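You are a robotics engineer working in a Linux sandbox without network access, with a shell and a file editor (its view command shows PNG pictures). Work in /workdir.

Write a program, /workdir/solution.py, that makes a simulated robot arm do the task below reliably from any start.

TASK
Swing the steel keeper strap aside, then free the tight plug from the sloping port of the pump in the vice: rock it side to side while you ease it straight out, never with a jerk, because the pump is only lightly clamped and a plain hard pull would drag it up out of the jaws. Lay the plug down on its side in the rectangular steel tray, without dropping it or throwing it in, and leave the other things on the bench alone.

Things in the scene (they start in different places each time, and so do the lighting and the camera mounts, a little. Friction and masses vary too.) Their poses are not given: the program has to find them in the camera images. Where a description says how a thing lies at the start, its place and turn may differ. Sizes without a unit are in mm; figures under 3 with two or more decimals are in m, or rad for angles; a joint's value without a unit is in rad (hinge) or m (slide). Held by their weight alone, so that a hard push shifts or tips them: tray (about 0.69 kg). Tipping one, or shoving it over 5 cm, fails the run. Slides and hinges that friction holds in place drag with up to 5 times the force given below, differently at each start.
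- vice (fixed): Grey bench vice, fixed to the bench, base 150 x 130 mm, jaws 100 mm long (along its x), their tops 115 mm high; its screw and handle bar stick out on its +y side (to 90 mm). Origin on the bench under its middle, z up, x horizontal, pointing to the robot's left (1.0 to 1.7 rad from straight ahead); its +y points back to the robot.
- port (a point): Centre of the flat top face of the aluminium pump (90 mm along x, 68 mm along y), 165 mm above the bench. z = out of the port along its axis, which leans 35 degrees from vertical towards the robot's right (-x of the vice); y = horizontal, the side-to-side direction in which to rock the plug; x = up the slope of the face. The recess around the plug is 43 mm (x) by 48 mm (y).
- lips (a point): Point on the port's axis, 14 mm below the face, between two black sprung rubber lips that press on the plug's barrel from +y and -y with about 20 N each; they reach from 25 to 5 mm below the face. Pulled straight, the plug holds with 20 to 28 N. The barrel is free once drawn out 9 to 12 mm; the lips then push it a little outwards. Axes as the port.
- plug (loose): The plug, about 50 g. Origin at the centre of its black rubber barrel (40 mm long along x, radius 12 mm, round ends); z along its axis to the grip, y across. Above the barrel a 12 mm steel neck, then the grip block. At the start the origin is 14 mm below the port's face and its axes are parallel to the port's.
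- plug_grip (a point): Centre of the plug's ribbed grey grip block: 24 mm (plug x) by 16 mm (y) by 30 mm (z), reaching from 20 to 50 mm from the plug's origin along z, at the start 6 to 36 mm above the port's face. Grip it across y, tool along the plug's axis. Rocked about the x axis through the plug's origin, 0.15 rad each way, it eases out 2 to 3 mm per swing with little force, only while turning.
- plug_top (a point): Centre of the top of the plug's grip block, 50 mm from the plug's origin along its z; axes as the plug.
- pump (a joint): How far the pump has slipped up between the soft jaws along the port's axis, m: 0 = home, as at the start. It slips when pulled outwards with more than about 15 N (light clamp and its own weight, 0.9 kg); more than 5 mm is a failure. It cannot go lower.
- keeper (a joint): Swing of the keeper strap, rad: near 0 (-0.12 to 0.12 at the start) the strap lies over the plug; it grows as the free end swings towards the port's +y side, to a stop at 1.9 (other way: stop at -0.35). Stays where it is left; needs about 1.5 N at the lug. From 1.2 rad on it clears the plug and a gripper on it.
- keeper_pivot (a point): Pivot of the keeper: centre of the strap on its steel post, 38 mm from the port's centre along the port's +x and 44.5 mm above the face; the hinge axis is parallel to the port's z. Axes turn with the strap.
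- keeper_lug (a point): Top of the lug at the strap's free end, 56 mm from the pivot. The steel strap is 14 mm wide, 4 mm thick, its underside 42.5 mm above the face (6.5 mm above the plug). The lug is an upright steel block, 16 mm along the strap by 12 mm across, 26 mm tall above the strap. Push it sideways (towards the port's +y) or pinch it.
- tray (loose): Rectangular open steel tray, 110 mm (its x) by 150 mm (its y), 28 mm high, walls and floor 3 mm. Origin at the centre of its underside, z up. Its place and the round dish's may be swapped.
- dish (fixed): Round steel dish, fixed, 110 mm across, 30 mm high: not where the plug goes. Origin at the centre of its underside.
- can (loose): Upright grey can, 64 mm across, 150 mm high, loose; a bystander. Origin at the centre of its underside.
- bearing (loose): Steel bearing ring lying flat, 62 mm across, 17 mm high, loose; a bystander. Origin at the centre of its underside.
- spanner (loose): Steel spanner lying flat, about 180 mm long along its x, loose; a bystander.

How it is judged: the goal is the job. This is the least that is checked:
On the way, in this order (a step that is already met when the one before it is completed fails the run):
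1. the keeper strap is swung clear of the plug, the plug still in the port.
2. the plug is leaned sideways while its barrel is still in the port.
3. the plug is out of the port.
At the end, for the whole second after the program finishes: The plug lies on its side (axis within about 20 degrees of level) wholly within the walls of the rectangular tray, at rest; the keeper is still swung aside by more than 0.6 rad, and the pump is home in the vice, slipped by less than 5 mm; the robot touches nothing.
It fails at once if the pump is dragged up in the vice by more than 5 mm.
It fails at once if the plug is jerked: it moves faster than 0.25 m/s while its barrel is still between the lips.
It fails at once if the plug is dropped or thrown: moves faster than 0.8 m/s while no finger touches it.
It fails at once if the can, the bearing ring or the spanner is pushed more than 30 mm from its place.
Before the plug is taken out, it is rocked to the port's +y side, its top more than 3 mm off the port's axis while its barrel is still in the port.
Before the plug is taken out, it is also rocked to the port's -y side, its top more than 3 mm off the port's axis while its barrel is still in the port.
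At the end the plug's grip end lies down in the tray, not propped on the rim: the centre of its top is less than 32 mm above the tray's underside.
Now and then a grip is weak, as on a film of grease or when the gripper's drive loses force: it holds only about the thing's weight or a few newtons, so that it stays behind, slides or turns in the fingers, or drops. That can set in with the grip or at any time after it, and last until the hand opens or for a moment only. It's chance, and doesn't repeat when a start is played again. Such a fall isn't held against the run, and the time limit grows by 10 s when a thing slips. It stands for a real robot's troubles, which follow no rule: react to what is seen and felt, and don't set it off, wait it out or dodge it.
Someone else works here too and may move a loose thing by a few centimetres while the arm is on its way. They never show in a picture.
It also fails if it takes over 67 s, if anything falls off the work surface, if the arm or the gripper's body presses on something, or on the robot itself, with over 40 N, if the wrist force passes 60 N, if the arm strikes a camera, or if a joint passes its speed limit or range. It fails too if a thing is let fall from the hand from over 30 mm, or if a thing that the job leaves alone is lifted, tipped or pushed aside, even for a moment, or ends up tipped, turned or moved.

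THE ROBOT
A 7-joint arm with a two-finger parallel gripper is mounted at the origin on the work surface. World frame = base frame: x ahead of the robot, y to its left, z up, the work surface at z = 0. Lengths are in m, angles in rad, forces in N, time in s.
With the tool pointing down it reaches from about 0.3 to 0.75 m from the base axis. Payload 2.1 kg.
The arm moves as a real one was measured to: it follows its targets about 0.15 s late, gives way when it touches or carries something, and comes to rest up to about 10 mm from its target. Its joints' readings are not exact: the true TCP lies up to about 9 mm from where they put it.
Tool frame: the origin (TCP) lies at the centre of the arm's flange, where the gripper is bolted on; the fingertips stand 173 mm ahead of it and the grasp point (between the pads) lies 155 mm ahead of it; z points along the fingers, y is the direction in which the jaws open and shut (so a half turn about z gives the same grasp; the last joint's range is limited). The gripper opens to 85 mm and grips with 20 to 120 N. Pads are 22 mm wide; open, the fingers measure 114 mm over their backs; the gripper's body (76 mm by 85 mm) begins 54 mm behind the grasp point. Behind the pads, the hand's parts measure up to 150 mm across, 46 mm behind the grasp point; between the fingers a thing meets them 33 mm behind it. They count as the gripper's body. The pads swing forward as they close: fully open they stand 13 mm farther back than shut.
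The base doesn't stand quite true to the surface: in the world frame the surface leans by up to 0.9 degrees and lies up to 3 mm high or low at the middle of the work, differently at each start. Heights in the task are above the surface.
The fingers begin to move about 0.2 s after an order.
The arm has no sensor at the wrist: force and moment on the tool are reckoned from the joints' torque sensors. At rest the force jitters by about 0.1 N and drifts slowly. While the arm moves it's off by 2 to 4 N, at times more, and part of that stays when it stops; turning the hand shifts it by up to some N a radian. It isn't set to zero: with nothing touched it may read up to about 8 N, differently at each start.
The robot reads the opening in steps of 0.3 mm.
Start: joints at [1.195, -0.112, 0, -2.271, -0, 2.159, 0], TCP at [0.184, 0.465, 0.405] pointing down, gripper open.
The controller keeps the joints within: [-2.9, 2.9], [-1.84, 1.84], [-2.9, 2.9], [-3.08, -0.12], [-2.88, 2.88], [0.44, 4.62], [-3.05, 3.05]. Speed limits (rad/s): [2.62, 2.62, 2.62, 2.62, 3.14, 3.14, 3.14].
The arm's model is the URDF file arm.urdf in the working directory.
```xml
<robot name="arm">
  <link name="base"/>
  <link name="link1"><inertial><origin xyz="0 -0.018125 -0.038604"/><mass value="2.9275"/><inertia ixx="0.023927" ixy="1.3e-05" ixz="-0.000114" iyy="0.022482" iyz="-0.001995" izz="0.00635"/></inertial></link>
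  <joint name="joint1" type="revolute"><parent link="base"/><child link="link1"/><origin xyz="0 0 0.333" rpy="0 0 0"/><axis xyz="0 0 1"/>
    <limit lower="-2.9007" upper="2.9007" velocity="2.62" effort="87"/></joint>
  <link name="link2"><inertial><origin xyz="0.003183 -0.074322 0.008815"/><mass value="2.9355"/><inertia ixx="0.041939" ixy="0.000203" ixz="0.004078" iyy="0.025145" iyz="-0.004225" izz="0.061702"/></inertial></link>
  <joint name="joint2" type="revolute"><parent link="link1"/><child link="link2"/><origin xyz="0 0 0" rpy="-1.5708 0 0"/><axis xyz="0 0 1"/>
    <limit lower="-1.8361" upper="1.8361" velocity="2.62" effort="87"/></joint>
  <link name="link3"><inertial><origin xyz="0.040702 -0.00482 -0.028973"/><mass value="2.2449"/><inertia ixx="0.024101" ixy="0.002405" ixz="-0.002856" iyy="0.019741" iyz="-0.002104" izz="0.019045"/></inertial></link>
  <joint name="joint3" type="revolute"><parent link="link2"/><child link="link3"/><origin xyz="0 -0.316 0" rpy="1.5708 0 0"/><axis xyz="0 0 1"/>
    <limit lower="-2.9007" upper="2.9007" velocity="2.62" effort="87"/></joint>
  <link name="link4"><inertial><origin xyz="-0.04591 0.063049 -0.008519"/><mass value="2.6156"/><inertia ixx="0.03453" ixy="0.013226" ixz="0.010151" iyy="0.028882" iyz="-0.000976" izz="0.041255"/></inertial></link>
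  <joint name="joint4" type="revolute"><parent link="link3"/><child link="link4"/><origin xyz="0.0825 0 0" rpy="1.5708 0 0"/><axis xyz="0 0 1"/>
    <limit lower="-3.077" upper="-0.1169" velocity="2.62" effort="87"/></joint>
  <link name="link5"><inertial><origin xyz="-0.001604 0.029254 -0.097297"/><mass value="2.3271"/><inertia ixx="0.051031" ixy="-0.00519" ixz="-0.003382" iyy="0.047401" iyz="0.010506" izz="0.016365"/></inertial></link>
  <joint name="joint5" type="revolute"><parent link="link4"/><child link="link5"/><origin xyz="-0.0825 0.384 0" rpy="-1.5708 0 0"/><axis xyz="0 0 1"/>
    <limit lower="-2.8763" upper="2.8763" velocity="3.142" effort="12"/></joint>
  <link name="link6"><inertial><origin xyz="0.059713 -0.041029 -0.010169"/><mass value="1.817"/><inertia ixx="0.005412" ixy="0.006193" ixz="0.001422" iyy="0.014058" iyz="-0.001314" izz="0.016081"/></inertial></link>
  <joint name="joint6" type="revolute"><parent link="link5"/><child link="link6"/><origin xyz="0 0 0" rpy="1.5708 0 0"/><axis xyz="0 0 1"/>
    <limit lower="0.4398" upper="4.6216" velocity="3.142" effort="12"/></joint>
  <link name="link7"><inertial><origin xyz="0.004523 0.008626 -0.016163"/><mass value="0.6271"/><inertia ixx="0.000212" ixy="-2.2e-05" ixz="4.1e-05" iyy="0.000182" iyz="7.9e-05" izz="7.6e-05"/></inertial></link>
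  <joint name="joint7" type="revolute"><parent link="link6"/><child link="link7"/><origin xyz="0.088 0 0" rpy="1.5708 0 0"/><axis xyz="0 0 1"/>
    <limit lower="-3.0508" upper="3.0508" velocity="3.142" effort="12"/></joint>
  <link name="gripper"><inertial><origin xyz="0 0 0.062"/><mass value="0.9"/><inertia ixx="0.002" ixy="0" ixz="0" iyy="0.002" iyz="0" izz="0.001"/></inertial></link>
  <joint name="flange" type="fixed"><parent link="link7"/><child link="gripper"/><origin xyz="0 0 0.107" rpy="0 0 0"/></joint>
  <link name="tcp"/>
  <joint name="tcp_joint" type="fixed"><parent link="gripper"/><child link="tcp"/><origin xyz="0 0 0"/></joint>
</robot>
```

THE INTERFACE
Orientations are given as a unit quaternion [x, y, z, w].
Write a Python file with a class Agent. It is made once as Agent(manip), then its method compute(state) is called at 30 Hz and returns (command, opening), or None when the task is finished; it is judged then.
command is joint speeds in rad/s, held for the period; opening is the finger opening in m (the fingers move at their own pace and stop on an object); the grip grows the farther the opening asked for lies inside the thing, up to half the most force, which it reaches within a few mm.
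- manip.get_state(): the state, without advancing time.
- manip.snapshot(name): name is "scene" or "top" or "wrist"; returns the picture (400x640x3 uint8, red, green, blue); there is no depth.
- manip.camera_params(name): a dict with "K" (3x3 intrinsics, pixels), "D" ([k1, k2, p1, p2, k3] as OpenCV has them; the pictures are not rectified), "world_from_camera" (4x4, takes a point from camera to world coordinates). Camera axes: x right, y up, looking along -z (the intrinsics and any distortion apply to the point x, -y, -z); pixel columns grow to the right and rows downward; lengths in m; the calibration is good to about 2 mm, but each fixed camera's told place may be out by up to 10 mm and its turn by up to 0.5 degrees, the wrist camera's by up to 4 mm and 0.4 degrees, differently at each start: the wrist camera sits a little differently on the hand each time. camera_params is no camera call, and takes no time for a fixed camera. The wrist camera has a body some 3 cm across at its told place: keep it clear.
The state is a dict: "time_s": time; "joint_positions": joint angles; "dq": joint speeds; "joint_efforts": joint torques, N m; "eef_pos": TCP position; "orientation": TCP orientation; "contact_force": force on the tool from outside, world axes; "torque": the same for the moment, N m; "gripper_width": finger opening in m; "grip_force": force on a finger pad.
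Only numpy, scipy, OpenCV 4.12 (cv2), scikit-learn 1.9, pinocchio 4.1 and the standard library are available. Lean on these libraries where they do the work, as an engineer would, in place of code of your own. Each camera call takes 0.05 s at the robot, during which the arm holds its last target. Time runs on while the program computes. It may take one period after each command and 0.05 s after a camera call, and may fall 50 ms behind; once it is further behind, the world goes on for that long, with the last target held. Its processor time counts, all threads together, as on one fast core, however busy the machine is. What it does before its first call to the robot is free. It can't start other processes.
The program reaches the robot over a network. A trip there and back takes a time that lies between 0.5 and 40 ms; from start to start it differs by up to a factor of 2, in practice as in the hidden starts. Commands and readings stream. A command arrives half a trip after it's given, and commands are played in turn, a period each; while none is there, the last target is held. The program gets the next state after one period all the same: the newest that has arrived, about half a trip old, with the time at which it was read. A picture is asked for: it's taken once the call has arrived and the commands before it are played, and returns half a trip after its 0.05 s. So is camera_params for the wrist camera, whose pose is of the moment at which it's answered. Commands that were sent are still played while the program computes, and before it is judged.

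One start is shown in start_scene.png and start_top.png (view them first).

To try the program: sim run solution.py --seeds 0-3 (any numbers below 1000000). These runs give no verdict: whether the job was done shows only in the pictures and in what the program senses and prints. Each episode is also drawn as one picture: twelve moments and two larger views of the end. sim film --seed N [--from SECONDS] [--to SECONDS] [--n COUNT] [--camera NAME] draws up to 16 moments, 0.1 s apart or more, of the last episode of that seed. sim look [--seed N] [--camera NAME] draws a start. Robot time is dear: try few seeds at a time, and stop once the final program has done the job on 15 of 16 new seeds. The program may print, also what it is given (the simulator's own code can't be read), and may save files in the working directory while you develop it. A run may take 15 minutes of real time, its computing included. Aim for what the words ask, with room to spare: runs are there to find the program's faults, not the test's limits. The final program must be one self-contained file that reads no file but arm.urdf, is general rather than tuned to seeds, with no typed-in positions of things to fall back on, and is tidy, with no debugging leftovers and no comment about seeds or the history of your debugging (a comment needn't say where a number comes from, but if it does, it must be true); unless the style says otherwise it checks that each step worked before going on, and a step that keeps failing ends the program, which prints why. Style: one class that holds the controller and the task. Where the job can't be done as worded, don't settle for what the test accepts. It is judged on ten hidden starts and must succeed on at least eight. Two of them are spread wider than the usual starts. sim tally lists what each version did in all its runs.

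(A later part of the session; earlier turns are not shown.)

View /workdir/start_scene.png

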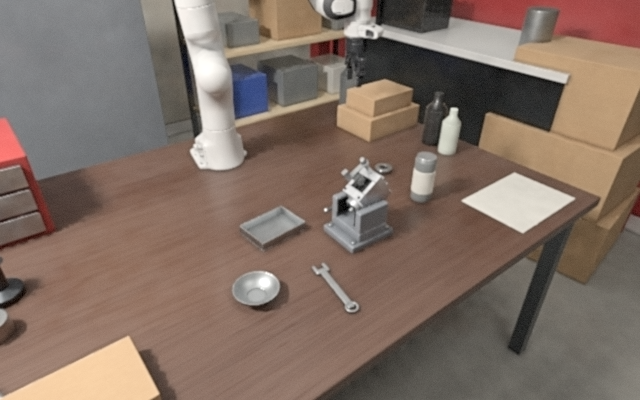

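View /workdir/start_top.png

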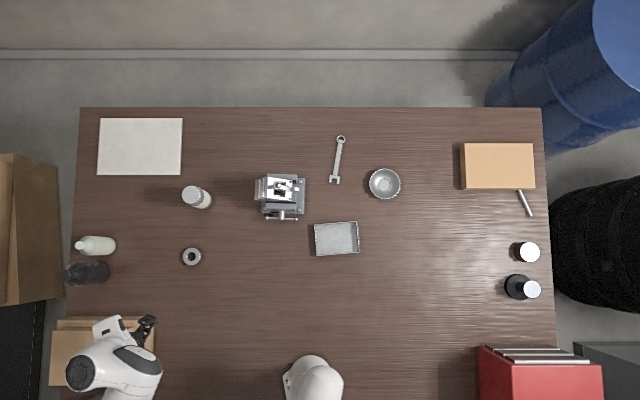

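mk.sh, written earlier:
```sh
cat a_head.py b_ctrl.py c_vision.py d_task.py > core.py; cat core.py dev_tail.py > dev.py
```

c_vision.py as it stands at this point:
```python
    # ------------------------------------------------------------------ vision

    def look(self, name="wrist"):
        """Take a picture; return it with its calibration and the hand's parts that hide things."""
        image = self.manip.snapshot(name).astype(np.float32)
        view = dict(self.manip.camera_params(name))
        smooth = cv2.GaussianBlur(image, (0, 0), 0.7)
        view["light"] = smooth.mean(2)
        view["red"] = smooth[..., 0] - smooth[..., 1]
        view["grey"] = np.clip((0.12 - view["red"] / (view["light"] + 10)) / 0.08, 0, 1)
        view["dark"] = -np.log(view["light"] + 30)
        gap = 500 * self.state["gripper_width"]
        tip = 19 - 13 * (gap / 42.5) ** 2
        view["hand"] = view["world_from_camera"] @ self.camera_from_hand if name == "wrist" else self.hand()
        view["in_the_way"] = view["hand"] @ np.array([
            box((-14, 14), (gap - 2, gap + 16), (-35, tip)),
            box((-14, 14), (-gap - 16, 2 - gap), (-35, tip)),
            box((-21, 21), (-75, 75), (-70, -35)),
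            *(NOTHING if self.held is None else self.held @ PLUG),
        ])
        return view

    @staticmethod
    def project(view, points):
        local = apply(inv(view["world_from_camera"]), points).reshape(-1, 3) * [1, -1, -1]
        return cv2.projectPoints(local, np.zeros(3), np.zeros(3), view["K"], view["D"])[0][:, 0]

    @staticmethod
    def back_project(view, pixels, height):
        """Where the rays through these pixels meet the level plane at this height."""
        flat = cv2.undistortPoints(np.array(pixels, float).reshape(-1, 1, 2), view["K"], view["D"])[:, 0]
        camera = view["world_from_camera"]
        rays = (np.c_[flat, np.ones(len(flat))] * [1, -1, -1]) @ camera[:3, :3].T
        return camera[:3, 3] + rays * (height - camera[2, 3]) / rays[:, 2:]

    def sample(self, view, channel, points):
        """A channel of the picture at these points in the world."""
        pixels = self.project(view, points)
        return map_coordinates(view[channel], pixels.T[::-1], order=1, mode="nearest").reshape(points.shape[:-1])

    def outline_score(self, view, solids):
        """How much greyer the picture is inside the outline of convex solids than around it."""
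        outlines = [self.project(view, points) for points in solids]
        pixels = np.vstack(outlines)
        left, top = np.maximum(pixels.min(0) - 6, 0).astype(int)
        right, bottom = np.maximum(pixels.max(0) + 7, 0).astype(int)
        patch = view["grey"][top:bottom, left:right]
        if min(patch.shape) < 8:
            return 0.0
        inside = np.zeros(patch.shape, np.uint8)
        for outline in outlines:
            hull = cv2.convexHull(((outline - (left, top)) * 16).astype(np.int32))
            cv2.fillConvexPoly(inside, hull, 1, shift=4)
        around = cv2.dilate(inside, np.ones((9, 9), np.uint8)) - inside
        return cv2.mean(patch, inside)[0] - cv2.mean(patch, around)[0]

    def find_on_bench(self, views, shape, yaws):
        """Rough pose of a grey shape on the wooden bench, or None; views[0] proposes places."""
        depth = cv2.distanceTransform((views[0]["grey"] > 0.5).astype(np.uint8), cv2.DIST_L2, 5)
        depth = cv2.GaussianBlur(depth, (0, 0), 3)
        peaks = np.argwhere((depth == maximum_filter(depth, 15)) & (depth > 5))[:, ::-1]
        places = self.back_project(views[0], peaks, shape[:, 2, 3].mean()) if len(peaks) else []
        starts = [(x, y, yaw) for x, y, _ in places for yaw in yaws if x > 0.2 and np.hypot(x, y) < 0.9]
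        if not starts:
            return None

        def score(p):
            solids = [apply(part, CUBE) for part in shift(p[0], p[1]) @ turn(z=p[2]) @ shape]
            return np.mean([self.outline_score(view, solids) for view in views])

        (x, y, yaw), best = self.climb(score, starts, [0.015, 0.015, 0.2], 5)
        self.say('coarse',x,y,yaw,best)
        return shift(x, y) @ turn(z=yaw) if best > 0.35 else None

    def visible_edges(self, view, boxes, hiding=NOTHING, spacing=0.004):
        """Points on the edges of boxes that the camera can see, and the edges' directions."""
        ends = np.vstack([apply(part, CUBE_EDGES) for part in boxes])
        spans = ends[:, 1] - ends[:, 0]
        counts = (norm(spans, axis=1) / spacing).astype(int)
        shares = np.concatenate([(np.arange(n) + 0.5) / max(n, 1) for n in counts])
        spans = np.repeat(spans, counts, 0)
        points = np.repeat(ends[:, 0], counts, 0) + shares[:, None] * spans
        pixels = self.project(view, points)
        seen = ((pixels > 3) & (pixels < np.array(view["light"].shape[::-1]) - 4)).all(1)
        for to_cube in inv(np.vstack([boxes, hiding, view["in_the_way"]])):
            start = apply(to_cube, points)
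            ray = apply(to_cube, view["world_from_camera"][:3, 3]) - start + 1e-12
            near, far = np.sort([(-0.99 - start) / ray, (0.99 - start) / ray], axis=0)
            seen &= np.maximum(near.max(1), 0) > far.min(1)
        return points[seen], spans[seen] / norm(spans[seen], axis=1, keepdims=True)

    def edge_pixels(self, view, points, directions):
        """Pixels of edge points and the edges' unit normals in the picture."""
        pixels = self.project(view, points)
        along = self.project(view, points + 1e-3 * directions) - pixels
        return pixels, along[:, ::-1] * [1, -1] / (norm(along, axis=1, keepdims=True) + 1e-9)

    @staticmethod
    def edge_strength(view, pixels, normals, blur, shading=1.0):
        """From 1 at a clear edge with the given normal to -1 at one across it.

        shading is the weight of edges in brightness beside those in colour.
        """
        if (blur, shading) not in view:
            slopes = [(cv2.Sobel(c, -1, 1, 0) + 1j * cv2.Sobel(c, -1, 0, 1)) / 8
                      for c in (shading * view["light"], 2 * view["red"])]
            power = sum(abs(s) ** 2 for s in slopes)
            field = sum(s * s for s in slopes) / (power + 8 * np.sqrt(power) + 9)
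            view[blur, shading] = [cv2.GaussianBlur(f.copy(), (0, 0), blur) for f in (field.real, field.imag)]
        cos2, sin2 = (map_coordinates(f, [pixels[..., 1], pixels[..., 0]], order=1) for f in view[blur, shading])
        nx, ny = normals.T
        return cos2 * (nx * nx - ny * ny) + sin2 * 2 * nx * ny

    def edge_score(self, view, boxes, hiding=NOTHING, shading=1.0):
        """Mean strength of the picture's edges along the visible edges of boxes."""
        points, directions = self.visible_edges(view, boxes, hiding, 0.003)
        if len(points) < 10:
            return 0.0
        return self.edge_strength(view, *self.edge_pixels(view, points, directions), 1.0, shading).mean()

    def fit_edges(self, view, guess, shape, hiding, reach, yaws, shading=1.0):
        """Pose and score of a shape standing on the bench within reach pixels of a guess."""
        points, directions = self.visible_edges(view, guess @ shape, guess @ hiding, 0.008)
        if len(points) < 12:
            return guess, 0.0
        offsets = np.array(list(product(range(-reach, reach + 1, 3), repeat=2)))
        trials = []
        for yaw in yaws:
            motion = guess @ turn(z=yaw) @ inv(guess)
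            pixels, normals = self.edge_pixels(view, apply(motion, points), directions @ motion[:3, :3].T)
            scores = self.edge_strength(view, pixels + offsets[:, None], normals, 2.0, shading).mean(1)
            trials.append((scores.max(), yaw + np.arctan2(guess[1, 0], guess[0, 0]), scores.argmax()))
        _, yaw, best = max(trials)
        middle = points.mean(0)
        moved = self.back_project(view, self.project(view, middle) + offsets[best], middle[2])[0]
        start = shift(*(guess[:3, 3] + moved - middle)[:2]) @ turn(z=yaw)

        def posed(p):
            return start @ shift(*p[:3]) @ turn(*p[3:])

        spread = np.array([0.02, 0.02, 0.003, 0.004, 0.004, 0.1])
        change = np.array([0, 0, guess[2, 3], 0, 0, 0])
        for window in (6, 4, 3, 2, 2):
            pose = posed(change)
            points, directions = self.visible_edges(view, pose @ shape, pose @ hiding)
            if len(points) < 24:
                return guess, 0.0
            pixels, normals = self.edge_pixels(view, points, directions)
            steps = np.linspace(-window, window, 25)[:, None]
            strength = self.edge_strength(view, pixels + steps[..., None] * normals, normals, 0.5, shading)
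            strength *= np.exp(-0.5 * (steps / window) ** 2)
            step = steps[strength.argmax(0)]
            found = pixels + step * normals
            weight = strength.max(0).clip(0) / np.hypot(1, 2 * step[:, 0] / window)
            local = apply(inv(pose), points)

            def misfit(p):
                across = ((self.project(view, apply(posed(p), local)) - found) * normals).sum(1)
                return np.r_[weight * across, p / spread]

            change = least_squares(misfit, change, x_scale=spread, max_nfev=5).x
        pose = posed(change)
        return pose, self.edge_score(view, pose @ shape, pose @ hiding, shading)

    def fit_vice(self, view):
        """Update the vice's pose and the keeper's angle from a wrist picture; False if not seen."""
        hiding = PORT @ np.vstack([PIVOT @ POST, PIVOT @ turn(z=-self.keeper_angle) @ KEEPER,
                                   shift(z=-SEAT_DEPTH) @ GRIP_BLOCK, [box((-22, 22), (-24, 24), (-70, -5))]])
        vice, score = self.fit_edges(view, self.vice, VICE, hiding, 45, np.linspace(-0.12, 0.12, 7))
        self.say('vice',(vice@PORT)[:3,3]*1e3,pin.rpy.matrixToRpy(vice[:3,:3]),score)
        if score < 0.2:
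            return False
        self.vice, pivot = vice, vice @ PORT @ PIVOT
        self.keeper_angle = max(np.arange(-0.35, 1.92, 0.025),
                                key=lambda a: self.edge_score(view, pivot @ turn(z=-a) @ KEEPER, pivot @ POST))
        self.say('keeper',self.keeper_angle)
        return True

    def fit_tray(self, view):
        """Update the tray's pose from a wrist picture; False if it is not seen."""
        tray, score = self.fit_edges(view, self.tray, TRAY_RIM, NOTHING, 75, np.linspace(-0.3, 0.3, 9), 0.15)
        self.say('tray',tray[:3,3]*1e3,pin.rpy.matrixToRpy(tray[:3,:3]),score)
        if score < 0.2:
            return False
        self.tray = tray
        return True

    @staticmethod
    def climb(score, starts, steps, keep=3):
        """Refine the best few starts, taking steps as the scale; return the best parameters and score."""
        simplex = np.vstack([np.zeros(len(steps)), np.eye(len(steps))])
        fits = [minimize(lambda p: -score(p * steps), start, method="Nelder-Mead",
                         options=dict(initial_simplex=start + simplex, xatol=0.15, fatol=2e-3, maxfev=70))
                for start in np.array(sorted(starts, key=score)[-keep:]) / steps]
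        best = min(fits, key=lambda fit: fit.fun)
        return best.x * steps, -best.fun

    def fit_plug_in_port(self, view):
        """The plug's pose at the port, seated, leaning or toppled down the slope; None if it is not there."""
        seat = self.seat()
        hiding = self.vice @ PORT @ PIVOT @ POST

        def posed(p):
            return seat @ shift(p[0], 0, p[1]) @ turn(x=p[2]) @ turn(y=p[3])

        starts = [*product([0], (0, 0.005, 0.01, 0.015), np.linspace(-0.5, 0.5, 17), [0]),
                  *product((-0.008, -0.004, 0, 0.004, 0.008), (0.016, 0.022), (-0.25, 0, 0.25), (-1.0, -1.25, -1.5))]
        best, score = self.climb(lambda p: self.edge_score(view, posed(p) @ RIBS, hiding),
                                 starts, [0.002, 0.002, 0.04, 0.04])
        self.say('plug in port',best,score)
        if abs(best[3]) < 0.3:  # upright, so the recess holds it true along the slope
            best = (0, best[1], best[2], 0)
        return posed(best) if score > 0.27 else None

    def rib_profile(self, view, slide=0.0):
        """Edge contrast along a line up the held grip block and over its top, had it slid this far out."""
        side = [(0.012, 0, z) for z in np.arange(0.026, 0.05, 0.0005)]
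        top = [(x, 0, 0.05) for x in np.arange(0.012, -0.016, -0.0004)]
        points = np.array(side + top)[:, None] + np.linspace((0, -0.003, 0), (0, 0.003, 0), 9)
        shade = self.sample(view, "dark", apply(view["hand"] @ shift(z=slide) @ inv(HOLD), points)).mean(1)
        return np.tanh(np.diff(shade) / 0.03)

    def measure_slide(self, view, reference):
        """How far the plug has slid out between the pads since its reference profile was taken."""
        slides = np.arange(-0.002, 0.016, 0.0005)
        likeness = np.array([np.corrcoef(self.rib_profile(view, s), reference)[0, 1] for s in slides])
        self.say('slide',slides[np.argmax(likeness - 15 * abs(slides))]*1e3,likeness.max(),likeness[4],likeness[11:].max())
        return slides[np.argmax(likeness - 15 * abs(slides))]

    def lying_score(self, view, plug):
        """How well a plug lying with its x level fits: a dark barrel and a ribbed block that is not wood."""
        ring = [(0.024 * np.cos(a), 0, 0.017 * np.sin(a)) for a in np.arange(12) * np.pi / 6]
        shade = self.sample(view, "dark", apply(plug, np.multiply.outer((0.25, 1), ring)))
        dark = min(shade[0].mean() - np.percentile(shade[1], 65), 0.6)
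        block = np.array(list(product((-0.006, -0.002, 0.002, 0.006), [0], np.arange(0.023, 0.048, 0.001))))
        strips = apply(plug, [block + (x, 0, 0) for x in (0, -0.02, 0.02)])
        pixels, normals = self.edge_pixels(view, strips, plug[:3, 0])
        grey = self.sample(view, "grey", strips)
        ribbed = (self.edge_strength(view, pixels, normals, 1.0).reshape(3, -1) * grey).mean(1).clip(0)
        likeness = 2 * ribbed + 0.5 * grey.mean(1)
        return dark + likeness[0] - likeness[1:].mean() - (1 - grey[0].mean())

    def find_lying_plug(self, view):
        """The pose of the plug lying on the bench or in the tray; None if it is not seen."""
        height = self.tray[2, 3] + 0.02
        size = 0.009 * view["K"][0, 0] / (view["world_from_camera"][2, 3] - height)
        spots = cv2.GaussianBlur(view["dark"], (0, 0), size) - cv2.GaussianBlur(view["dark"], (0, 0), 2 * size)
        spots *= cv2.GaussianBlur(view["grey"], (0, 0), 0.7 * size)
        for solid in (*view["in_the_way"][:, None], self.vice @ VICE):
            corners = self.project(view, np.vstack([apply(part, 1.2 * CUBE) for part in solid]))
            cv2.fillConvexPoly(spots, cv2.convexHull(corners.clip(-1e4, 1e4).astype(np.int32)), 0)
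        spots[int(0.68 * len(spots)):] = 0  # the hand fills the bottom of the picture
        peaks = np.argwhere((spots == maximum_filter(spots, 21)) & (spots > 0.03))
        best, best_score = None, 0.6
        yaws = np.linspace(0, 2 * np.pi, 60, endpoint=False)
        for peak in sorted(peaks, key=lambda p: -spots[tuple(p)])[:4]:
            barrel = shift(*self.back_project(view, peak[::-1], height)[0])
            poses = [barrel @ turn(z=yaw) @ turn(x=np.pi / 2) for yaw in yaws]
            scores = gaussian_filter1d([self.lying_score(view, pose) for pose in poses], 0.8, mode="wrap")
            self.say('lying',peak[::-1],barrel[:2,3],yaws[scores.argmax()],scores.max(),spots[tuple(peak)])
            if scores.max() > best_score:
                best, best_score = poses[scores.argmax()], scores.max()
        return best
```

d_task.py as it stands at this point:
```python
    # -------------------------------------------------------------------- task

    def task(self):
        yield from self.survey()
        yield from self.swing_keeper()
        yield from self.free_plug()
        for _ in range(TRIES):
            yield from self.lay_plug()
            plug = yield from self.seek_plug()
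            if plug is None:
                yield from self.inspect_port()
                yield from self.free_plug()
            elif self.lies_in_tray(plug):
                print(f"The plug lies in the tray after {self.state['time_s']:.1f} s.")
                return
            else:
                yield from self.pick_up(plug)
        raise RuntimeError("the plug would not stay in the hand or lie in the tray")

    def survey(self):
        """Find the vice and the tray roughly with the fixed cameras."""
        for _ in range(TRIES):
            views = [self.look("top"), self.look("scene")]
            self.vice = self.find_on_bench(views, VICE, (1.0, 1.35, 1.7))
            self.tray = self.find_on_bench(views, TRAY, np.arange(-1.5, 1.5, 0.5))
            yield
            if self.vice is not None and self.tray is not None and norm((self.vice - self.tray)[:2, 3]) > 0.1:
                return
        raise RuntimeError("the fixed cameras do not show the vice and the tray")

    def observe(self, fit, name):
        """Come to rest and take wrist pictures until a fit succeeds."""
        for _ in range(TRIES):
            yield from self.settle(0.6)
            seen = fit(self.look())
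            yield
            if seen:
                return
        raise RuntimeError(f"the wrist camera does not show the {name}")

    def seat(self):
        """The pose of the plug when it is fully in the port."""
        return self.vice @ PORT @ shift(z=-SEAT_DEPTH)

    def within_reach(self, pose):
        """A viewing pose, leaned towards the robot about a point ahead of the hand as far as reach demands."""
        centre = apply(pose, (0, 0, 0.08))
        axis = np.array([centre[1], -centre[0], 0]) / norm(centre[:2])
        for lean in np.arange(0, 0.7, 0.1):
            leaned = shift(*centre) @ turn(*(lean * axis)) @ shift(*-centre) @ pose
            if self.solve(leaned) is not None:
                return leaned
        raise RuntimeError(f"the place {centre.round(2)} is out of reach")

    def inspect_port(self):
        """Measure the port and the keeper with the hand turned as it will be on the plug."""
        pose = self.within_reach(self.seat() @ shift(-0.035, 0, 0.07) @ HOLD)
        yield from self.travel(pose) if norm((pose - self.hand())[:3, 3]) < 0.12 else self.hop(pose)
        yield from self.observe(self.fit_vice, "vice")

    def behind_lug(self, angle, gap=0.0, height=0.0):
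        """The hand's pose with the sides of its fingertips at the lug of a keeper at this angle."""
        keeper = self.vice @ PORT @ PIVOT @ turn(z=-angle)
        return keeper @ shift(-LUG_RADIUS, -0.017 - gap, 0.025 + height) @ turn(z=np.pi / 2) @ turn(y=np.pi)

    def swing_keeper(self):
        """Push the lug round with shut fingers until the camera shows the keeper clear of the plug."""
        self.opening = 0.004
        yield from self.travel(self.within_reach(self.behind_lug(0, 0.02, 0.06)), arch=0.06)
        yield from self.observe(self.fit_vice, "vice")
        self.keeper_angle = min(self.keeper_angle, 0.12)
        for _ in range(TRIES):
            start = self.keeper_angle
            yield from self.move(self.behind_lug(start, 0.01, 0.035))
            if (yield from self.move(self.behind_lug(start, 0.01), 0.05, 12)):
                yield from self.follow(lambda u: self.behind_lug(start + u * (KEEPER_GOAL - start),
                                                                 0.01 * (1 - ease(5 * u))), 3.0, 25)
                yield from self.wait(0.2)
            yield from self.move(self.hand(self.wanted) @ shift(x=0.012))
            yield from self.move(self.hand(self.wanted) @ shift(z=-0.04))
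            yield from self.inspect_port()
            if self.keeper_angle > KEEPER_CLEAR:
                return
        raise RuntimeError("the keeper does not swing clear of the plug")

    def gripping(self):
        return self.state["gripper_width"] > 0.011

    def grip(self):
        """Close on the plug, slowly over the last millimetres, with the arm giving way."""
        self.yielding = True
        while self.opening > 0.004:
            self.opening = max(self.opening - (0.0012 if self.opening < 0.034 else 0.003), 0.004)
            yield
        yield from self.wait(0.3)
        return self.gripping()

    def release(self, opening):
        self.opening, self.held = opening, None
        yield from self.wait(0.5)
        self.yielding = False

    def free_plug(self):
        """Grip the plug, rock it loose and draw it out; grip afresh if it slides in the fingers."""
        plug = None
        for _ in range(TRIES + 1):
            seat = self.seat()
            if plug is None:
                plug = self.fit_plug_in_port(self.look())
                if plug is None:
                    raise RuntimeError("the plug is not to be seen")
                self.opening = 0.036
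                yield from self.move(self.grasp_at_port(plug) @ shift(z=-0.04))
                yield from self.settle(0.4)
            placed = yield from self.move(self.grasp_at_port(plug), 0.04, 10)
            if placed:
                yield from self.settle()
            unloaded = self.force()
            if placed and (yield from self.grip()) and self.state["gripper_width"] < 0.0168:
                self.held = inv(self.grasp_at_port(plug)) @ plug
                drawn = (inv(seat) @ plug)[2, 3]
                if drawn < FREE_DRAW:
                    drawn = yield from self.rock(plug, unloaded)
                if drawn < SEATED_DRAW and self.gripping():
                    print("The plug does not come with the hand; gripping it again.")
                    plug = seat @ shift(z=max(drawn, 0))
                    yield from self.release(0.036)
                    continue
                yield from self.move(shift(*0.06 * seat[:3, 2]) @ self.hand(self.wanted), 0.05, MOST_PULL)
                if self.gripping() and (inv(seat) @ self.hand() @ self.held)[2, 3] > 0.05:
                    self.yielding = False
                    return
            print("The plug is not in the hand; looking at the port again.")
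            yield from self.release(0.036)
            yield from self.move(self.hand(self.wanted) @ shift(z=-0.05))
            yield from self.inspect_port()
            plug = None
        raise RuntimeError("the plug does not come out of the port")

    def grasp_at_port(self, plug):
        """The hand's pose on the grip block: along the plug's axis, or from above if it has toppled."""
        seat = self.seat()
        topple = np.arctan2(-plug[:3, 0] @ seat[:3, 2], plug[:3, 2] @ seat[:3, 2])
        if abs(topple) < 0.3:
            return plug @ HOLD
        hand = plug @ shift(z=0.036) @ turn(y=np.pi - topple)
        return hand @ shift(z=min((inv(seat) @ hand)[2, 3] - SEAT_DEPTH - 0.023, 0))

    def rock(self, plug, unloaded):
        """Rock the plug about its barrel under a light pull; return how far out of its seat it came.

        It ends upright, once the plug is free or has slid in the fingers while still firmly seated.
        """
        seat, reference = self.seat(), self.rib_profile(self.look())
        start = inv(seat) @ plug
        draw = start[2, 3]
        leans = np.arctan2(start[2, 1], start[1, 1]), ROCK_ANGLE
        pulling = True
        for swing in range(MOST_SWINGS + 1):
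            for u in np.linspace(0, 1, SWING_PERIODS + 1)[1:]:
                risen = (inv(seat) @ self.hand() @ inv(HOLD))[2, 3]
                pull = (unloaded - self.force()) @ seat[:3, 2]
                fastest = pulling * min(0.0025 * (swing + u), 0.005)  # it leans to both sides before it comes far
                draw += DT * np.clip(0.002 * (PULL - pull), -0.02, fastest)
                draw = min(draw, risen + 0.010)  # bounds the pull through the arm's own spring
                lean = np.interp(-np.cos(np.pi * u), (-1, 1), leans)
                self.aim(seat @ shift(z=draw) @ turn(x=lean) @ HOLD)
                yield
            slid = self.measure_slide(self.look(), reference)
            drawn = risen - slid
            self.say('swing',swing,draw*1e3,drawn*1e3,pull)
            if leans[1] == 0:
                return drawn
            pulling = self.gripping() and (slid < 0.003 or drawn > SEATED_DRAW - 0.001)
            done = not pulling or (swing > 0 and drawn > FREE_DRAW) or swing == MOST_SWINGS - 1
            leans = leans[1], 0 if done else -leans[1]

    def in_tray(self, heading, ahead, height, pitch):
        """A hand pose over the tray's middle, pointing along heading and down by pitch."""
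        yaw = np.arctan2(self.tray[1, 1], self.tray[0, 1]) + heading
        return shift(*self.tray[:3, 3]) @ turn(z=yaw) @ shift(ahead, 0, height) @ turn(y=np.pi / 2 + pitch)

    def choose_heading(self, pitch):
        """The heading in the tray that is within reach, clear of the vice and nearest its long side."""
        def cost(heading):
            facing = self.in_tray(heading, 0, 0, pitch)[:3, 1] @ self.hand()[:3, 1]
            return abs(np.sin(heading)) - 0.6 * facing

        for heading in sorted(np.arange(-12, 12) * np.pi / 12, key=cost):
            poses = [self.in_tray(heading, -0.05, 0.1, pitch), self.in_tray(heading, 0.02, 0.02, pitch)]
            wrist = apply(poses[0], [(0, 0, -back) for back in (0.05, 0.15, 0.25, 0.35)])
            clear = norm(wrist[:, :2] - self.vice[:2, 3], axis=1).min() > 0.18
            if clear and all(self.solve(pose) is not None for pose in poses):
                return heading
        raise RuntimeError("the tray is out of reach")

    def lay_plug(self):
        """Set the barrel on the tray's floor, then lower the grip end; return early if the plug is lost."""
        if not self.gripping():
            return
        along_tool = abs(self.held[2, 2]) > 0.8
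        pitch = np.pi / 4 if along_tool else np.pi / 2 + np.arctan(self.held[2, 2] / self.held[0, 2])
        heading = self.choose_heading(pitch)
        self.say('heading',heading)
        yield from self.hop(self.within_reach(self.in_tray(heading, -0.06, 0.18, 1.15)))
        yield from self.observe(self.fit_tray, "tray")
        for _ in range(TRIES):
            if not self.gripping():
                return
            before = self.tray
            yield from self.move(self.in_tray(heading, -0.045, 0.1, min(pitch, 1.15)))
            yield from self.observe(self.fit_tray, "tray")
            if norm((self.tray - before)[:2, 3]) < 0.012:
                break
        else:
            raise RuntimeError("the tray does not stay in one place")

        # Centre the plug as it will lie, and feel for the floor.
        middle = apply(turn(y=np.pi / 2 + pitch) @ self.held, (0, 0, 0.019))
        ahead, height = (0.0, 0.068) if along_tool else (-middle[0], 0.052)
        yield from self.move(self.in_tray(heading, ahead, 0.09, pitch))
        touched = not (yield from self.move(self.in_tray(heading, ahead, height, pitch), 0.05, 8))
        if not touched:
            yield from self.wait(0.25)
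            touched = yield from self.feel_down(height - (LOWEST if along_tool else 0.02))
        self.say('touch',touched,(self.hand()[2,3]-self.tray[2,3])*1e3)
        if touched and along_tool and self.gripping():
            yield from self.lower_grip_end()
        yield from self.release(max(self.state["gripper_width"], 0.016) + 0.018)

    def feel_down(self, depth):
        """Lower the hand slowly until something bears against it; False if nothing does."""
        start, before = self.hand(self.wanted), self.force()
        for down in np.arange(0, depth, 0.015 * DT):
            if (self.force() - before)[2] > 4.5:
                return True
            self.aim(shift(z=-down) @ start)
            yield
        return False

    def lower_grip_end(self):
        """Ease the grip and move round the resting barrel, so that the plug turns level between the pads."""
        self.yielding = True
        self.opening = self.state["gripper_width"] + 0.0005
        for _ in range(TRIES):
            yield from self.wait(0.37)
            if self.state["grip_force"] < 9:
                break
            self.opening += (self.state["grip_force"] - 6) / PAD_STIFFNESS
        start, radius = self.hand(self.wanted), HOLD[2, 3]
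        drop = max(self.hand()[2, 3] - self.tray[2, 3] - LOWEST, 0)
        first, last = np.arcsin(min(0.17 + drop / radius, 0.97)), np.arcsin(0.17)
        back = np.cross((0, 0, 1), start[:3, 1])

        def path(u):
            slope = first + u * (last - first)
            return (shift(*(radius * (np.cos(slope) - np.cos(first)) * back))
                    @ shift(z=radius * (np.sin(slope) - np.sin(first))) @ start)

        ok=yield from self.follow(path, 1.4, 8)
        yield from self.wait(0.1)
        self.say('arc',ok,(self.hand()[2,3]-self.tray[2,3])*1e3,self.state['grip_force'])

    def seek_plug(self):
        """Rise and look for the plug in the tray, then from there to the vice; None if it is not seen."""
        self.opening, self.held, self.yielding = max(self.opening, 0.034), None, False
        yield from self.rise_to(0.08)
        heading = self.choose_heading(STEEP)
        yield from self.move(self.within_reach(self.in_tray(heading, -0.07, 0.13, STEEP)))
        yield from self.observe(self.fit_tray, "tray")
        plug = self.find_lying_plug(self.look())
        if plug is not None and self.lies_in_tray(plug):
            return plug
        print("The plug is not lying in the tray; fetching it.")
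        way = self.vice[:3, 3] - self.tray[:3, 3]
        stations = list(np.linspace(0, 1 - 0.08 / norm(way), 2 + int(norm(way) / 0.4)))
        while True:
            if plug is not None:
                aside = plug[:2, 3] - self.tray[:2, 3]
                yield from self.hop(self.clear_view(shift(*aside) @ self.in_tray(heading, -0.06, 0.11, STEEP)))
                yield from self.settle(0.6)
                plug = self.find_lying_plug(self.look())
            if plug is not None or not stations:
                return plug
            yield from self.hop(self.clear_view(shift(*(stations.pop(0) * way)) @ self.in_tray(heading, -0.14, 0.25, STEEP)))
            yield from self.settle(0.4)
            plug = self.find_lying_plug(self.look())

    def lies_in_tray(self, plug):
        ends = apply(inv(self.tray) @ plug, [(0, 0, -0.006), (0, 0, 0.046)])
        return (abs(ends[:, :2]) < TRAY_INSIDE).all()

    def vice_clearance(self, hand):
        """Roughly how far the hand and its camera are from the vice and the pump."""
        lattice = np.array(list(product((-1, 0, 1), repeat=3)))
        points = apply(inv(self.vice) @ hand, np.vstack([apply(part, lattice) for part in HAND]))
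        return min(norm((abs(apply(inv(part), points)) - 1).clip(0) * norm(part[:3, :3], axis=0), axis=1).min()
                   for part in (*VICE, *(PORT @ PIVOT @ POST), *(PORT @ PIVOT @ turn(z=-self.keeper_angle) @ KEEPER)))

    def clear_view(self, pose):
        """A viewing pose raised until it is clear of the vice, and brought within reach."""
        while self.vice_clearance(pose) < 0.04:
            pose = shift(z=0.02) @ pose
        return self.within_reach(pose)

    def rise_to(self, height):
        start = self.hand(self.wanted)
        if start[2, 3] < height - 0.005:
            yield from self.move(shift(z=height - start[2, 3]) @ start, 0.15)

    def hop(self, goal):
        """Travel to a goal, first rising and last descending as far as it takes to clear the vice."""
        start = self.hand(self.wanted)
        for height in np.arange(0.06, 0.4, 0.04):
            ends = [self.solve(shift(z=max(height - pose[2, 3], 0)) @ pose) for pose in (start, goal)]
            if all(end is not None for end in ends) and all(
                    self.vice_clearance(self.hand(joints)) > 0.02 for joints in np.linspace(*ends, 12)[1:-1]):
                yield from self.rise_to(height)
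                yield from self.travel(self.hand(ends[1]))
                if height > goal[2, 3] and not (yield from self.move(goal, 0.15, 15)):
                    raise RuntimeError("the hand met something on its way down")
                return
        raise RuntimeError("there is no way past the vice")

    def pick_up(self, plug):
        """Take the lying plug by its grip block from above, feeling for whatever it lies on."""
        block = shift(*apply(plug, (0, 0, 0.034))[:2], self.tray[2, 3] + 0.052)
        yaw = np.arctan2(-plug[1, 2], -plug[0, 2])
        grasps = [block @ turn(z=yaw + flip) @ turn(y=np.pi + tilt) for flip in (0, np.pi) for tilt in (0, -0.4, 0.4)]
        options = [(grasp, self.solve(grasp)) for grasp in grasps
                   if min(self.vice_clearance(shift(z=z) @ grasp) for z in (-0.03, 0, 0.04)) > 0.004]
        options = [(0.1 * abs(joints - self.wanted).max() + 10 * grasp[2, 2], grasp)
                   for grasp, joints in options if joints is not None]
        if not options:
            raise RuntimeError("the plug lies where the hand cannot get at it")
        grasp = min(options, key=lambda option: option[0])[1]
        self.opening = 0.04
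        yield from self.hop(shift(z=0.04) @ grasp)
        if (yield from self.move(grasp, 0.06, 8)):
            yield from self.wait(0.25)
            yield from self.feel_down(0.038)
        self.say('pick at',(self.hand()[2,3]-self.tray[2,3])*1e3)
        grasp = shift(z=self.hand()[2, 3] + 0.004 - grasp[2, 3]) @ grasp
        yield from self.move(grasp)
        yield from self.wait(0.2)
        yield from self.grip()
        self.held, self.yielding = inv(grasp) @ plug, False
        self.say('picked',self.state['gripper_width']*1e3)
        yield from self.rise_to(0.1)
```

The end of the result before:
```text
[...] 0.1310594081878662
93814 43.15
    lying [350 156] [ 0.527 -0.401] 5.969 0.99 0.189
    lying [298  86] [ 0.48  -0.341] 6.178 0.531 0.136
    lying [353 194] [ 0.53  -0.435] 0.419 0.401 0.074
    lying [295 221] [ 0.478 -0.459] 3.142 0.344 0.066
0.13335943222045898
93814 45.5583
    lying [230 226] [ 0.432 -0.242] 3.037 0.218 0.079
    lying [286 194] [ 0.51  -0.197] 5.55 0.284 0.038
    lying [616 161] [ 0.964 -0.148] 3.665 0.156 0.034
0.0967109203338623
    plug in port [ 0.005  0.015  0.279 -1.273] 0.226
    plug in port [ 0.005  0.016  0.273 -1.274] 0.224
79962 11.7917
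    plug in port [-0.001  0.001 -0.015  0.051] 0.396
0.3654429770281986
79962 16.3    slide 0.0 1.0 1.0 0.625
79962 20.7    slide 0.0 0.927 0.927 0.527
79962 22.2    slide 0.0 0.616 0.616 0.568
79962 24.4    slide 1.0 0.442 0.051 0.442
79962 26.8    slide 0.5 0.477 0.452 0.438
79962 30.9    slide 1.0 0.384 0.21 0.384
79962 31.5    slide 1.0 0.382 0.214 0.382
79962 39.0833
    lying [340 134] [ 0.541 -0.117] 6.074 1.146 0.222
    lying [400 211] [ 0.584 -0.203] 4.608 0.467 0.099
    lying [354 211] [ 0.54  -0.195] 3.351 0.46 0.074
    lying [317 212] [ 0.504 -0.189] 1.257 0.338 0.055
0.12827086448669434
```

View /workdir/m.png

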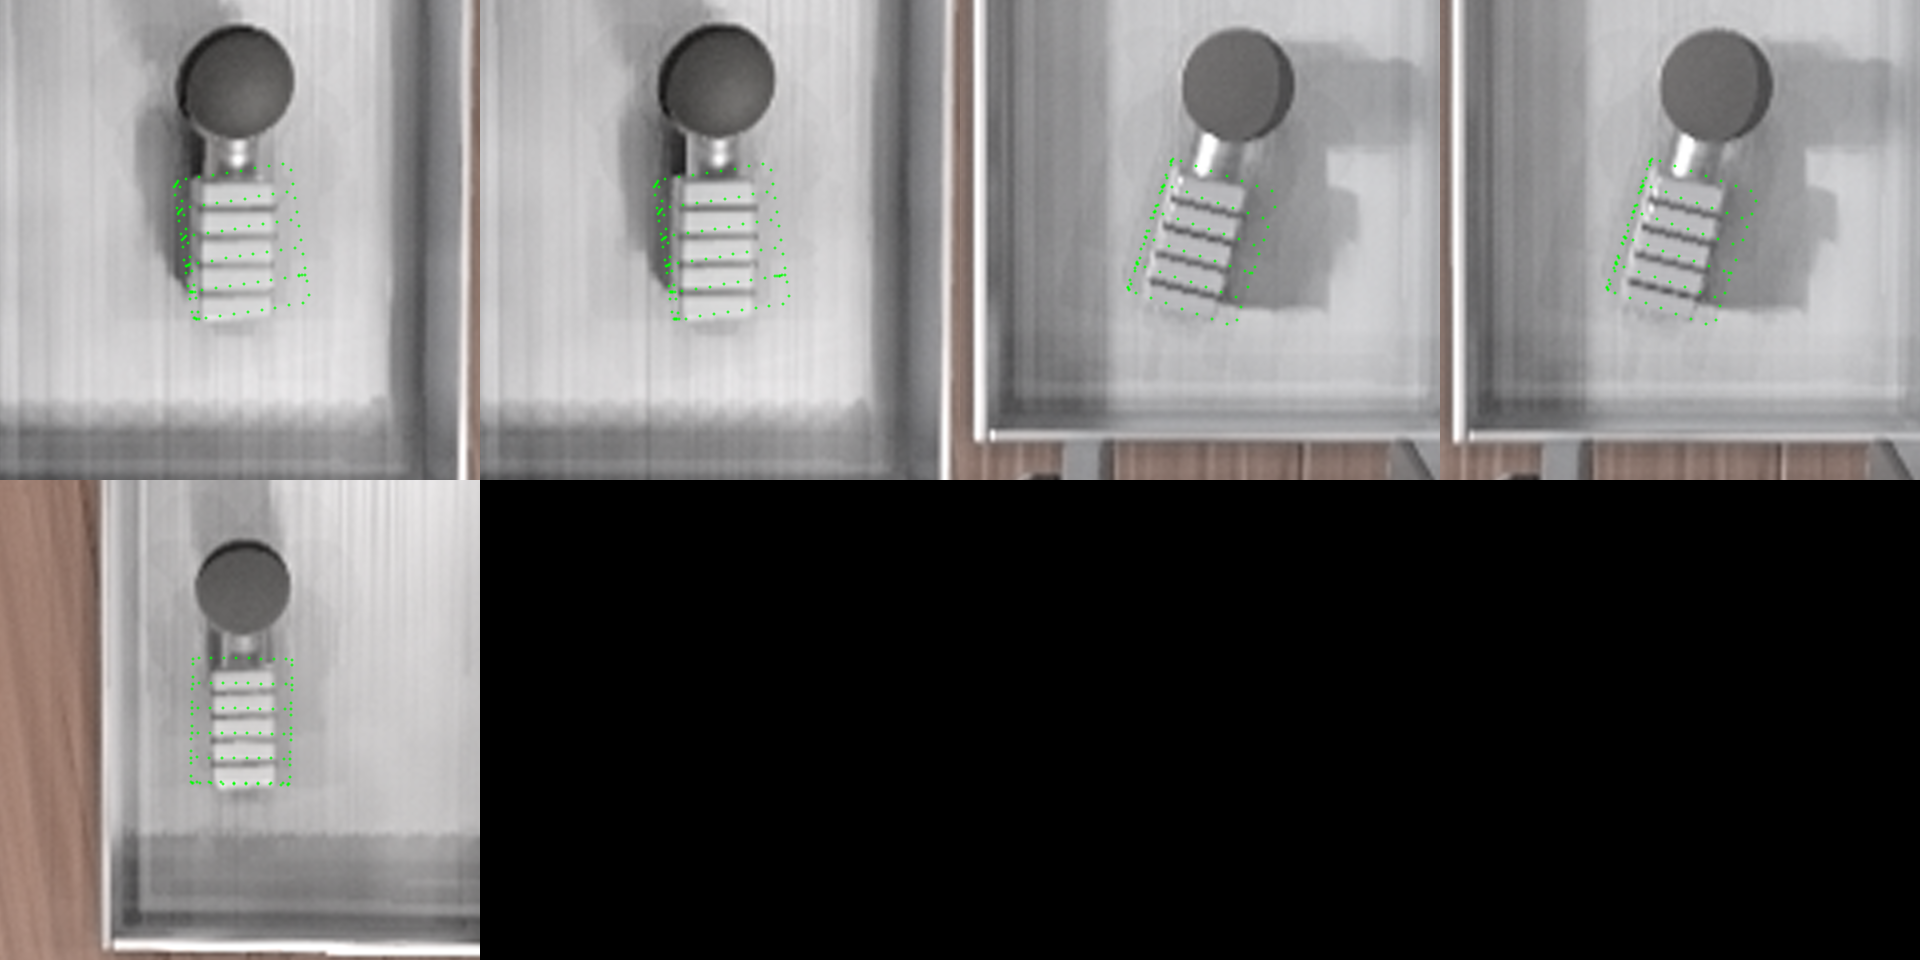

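```bash
cd /workdir; python - <<'E'
s=open('c_vision.py').read()
s=s.replace("None, 0.6","None, 0.68")
a=s.index('    def measure_slide');b=s.index('    def lying_score')
s=s[:a]+'''    def measure_slide(self, view, reference, least, most):
        """How far, between these bounds, the plug has slid out of the pads since the reference profile."""
        slides = np.arange(least - 0.001, max(least, most) + 0.0012, 0.0005)
        likeness = np.array([np.corrcoef(self.rib_profile(view, s), reference)[0, 1] for s in slides])
        best = np.argmax(likeness - 20 * (slides - least))
        self.like=likeness[best]
        return max(slides[best], 0) if likeness[best] > 0.45 else least

'''+s[b:]
open('c_vision.py','w').write(s)
s=open('d_task.py').read()
s=s.replace("        draw = start[2, 3]\n","        draw = drawn = start[2, 3]\n").replace("        pulling = True\n","        slid, pulling = 0.0, True\n").replace("self.look(), reference)","self.look(), reference, slid, risen - drawn)").replace("drawn*1e3,pull)","drawn*1e3,pull,'slid',slid*1e3,self.like)")
open('d_task.py','w').write(s)
E
sh mk.sh; sim run dev.py --seeds 3-6
```

```text
seed 3: ran (38.33 s, 2.17 s of it while the program computed)
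  peaks (forces smoothed over 0.04 s; joint_speed as a share of its limit): {'wrist_N': 6.99, 'joint_speed': 0.43}; upsets: ['tray was moved 25 mm at 24.9 s']
  printed:
    0.0 coarse 0.429 0.128 1.414 0.826
    0.0 coarse 0.578 -0.315 0.005 0.732
    2.9 vice [435.459 130.014 161.919] [-0.015  0.     1.389] 0.478
    2.9 keeper -0.1
    10.4 vice [433.776 130.099 161.776] [-0.01  -0.001  1.393] 0.446
    10.4 keeper 1.625
    10.8 plug in port [-0.001 -0.    -0.012  0.024] 0.379
    15.8 swing 0 1.285 -0.282 -1.046 slid 0.0 0.9
    16.9 swing 1 5.077 2.461 1.217 slid 0.0 0.829
    18.0 swing 2 9.606 4.89 3.684 slid 0.0 0.889
    19.0 swing 3 13.406 9.266 4.272 slid 0.0 0.764
    20.1 swing 4 17.184 11.898 3.075 slid 0.0 0.787
    21.2 swing 5 22.177 20.599 1.067 slid 0.0 0.713
    22.2 swing 6 27.177 24.681 0.664 slid 0.0 0.805
    23.7 heading -0.262
    26.1 tray [ 565.091 -295.849   -3.185] [-0.    -0.    -0.004] 0.451
    28.0 tray [ 563.162 -295.351   -4.618] [-0.     0.    -0.001] 0.439
    31.5 touch True 47.171
    33.7 arc True 27.296 5.924
    36.5 tray [ 566.09  -294.871   -3.297] [ 0.    -0.    -0.001] 0.436
    36.8 lying [355 127] [ 0.575 -0.271] 6.074 1.237 0.25
    36.8 lying [393 221] [ 0.609 -0.354] 3.142 0.502 0.103
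    36.8 lying [296 221] [ 0.523 -0.354] 3.142 0.452 0.092
    36.8 lying [346 224] [ 0.568 -0.357] 3.246 0.302 0.081
    The plug lies in the tray after 36.8 s.
    tag 69090
seed 4: ran (13.55 s, 1.33 s of it while the program computed)
  peaks (forces smoothed over 0.04 s; joint_speed as a share of its limit): {'wrist_N': 6.99, 'joint_speed': 0.37}
  printed:
    0.0 coarse 0.692 0.134 1.04 0.761
    0.0 coarse 0.411 -0.225 -0.039 0.672
    3.8 vice [708.267 128.505 163.306] [-0.013  0.005  1.012] 0.381
    3.8 keeper -0.05
    11.3 vice [705.998 128.313 165.138] [-0.004  0.001  1.046] 0.448
    11.3 keeper 1.7
    11.7 plug in port [-0.001  0.    -0.007  0.019] 0.257
    Giving up at 11.7 s: the plug is not to be seen
    tag 22495
seed 5: ran (35.89 s, 2.04 s of it while the program computed)
  peaks (forces smoothed over 0.04 s; joint_speed as a share of its limit): {'wrist_N': 7.03, 'joint_speed': 0.4}
  printed:
    0.0 coarse 0.507 0.125 1.197 0.766
    0.0 coarse 0.418 -0.057 -0.165 0.706
    3.3 vice [514.549 122.13  164.275] [-0.002 -0.002  1.162] 0.447
    3.3 keeper 0.075
    10.8 vice [516.273 120.975 165.27 ] [-0.002 -0.002  1.171] 0.459
    10.8 keeper 1.675
    11.1 plug in port [-0.     0.005 -0.018  0.026] 0.387
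    16.1 swing 0 6.554 6.163 -0.712 slid 0.0 0.854
    17.2 swing 1 10.346 6.247 -0.003 slid 0.0 0.772
    18.2 swing 2 13.286 8.353 3.623 slid 0.0 0.834
    19.3 swing 3 17.929 12.848 2.4 slid 0.0 0.657
    20.4 swing 4 21.174 15.245 4.021 slid 0.0 0.779
    21.4 swing 5 24.581 17.883 4.299 slid 0.0 0.934
    22.9 heading 0.0
    24.4 tray [426.284 -64.222  -2.061] [-0.    -0.    -0.149] 0.448
    26.2 tray [423.415 -64.183  -3.731] [-0.    -0.001 -0.142] 0.482
    29.4 touch True 51.475
    31.6 arc True 26.351 6.561
    34.0 tray [426.639 -63.779  -2.776] [ 0.    -0.    -0.147] 0.441
    34.4 lying [352 127] [ 0.437 -0.039] 6.074 1.157 0.24
    34.4 lying [344 226] [ 0.417 -0.126] 2.932 0.461 0.096
    34.4 lying [295 221] [ 0.375 -0.115] 0.314 0.348 0.059
    34.4 lying [290 176] [ 0.376 -0.074] 2.827 0.201 0.044
    The plug lies in the tray after 34.4 s.
    tag 77753
seed 6: ran (38.36 s, 2.05 s of it while the program computed)
  peaks (forces smoothed over 0.04 s; joint_speed as a share of its limit): {'wrist_N': 9.48, 'joint_speed': 0.39}
  printed:
    0.0 coarse 0.558 0.229 1.281 0.809
    0.0 coarse 0.658 -0.191 0.175 0.734
    3.3 vice [570.453 223.685 170.597] [-0.005  0.002  1.242] 0.429
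    3.3 keeper -0.1
    10.8 vice [568.907 221.997 170.444] [-0.001  0.002  1.243] 0.463
    10.8 keeper 1.675
    11.2 plug in port [-0.001 -0.     0.01   0.   ] 0.437
    16.3 swing 0 1.157 -0.347 0.883 slid 0.0 0.869
    17.4 swing 1 4.949 0.65 3.364 slid 0.0 0.923
    18.4 swing 2 6.452 2.626 3.411 slid 0.0 0.895
    19.5 swing 3 11.45 6.986 3.153 slid 0.0 0.859
    20.6 swing 4 13.352 9.186 3.925 slid 0.0 0.887
    21.6 swing 5 18.352 13.899 2.542 slid 0.0 0.894
    22.7 swing 6 23.352 21.006 3.316 slid 0.0 0.909
    24.2 heading -0.262
    26.4 tray [ 664.543 -198.03     2.211] [-0.     0.     0.164] 0.436
    28.2 tray [ 662.693 -197.11    -0.683] [-0.     0.001  0.161] 0.446
    31.5 touch True 48.872
    33.8 arc True 28.252 7.03
    36.5 tray [ 665.181 -196.2      2.276] [-0.     0.     0.165] 0.427
    36.8 lying [353 130] [ 0.669 -0.175] 0.105 1.225 0.29
    36.8 lying [398  84] [ 0.701 -0.129] 4.712 0.41 0.084
    36.8 lying [398 179] [ 0.715 -0.21 ] 4.084 0.306 0.072
    36.8 lying [395 218] [ 0.718 -0.245] 5.027 0.353 0.071
    The plug lies in the tray after 36.8 s.
    tag 16887
seed 3 drawn, picture: /workdir/pics/film_12_3.png
seed 4 drawn, picture: /workdir/pics/film_12_4.png
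seed 5 drawn, picture: /workdir/pics/film_12_5.png
seed 6 drawn, picture: /workdir/pics/film_12_6.png
4 run
```

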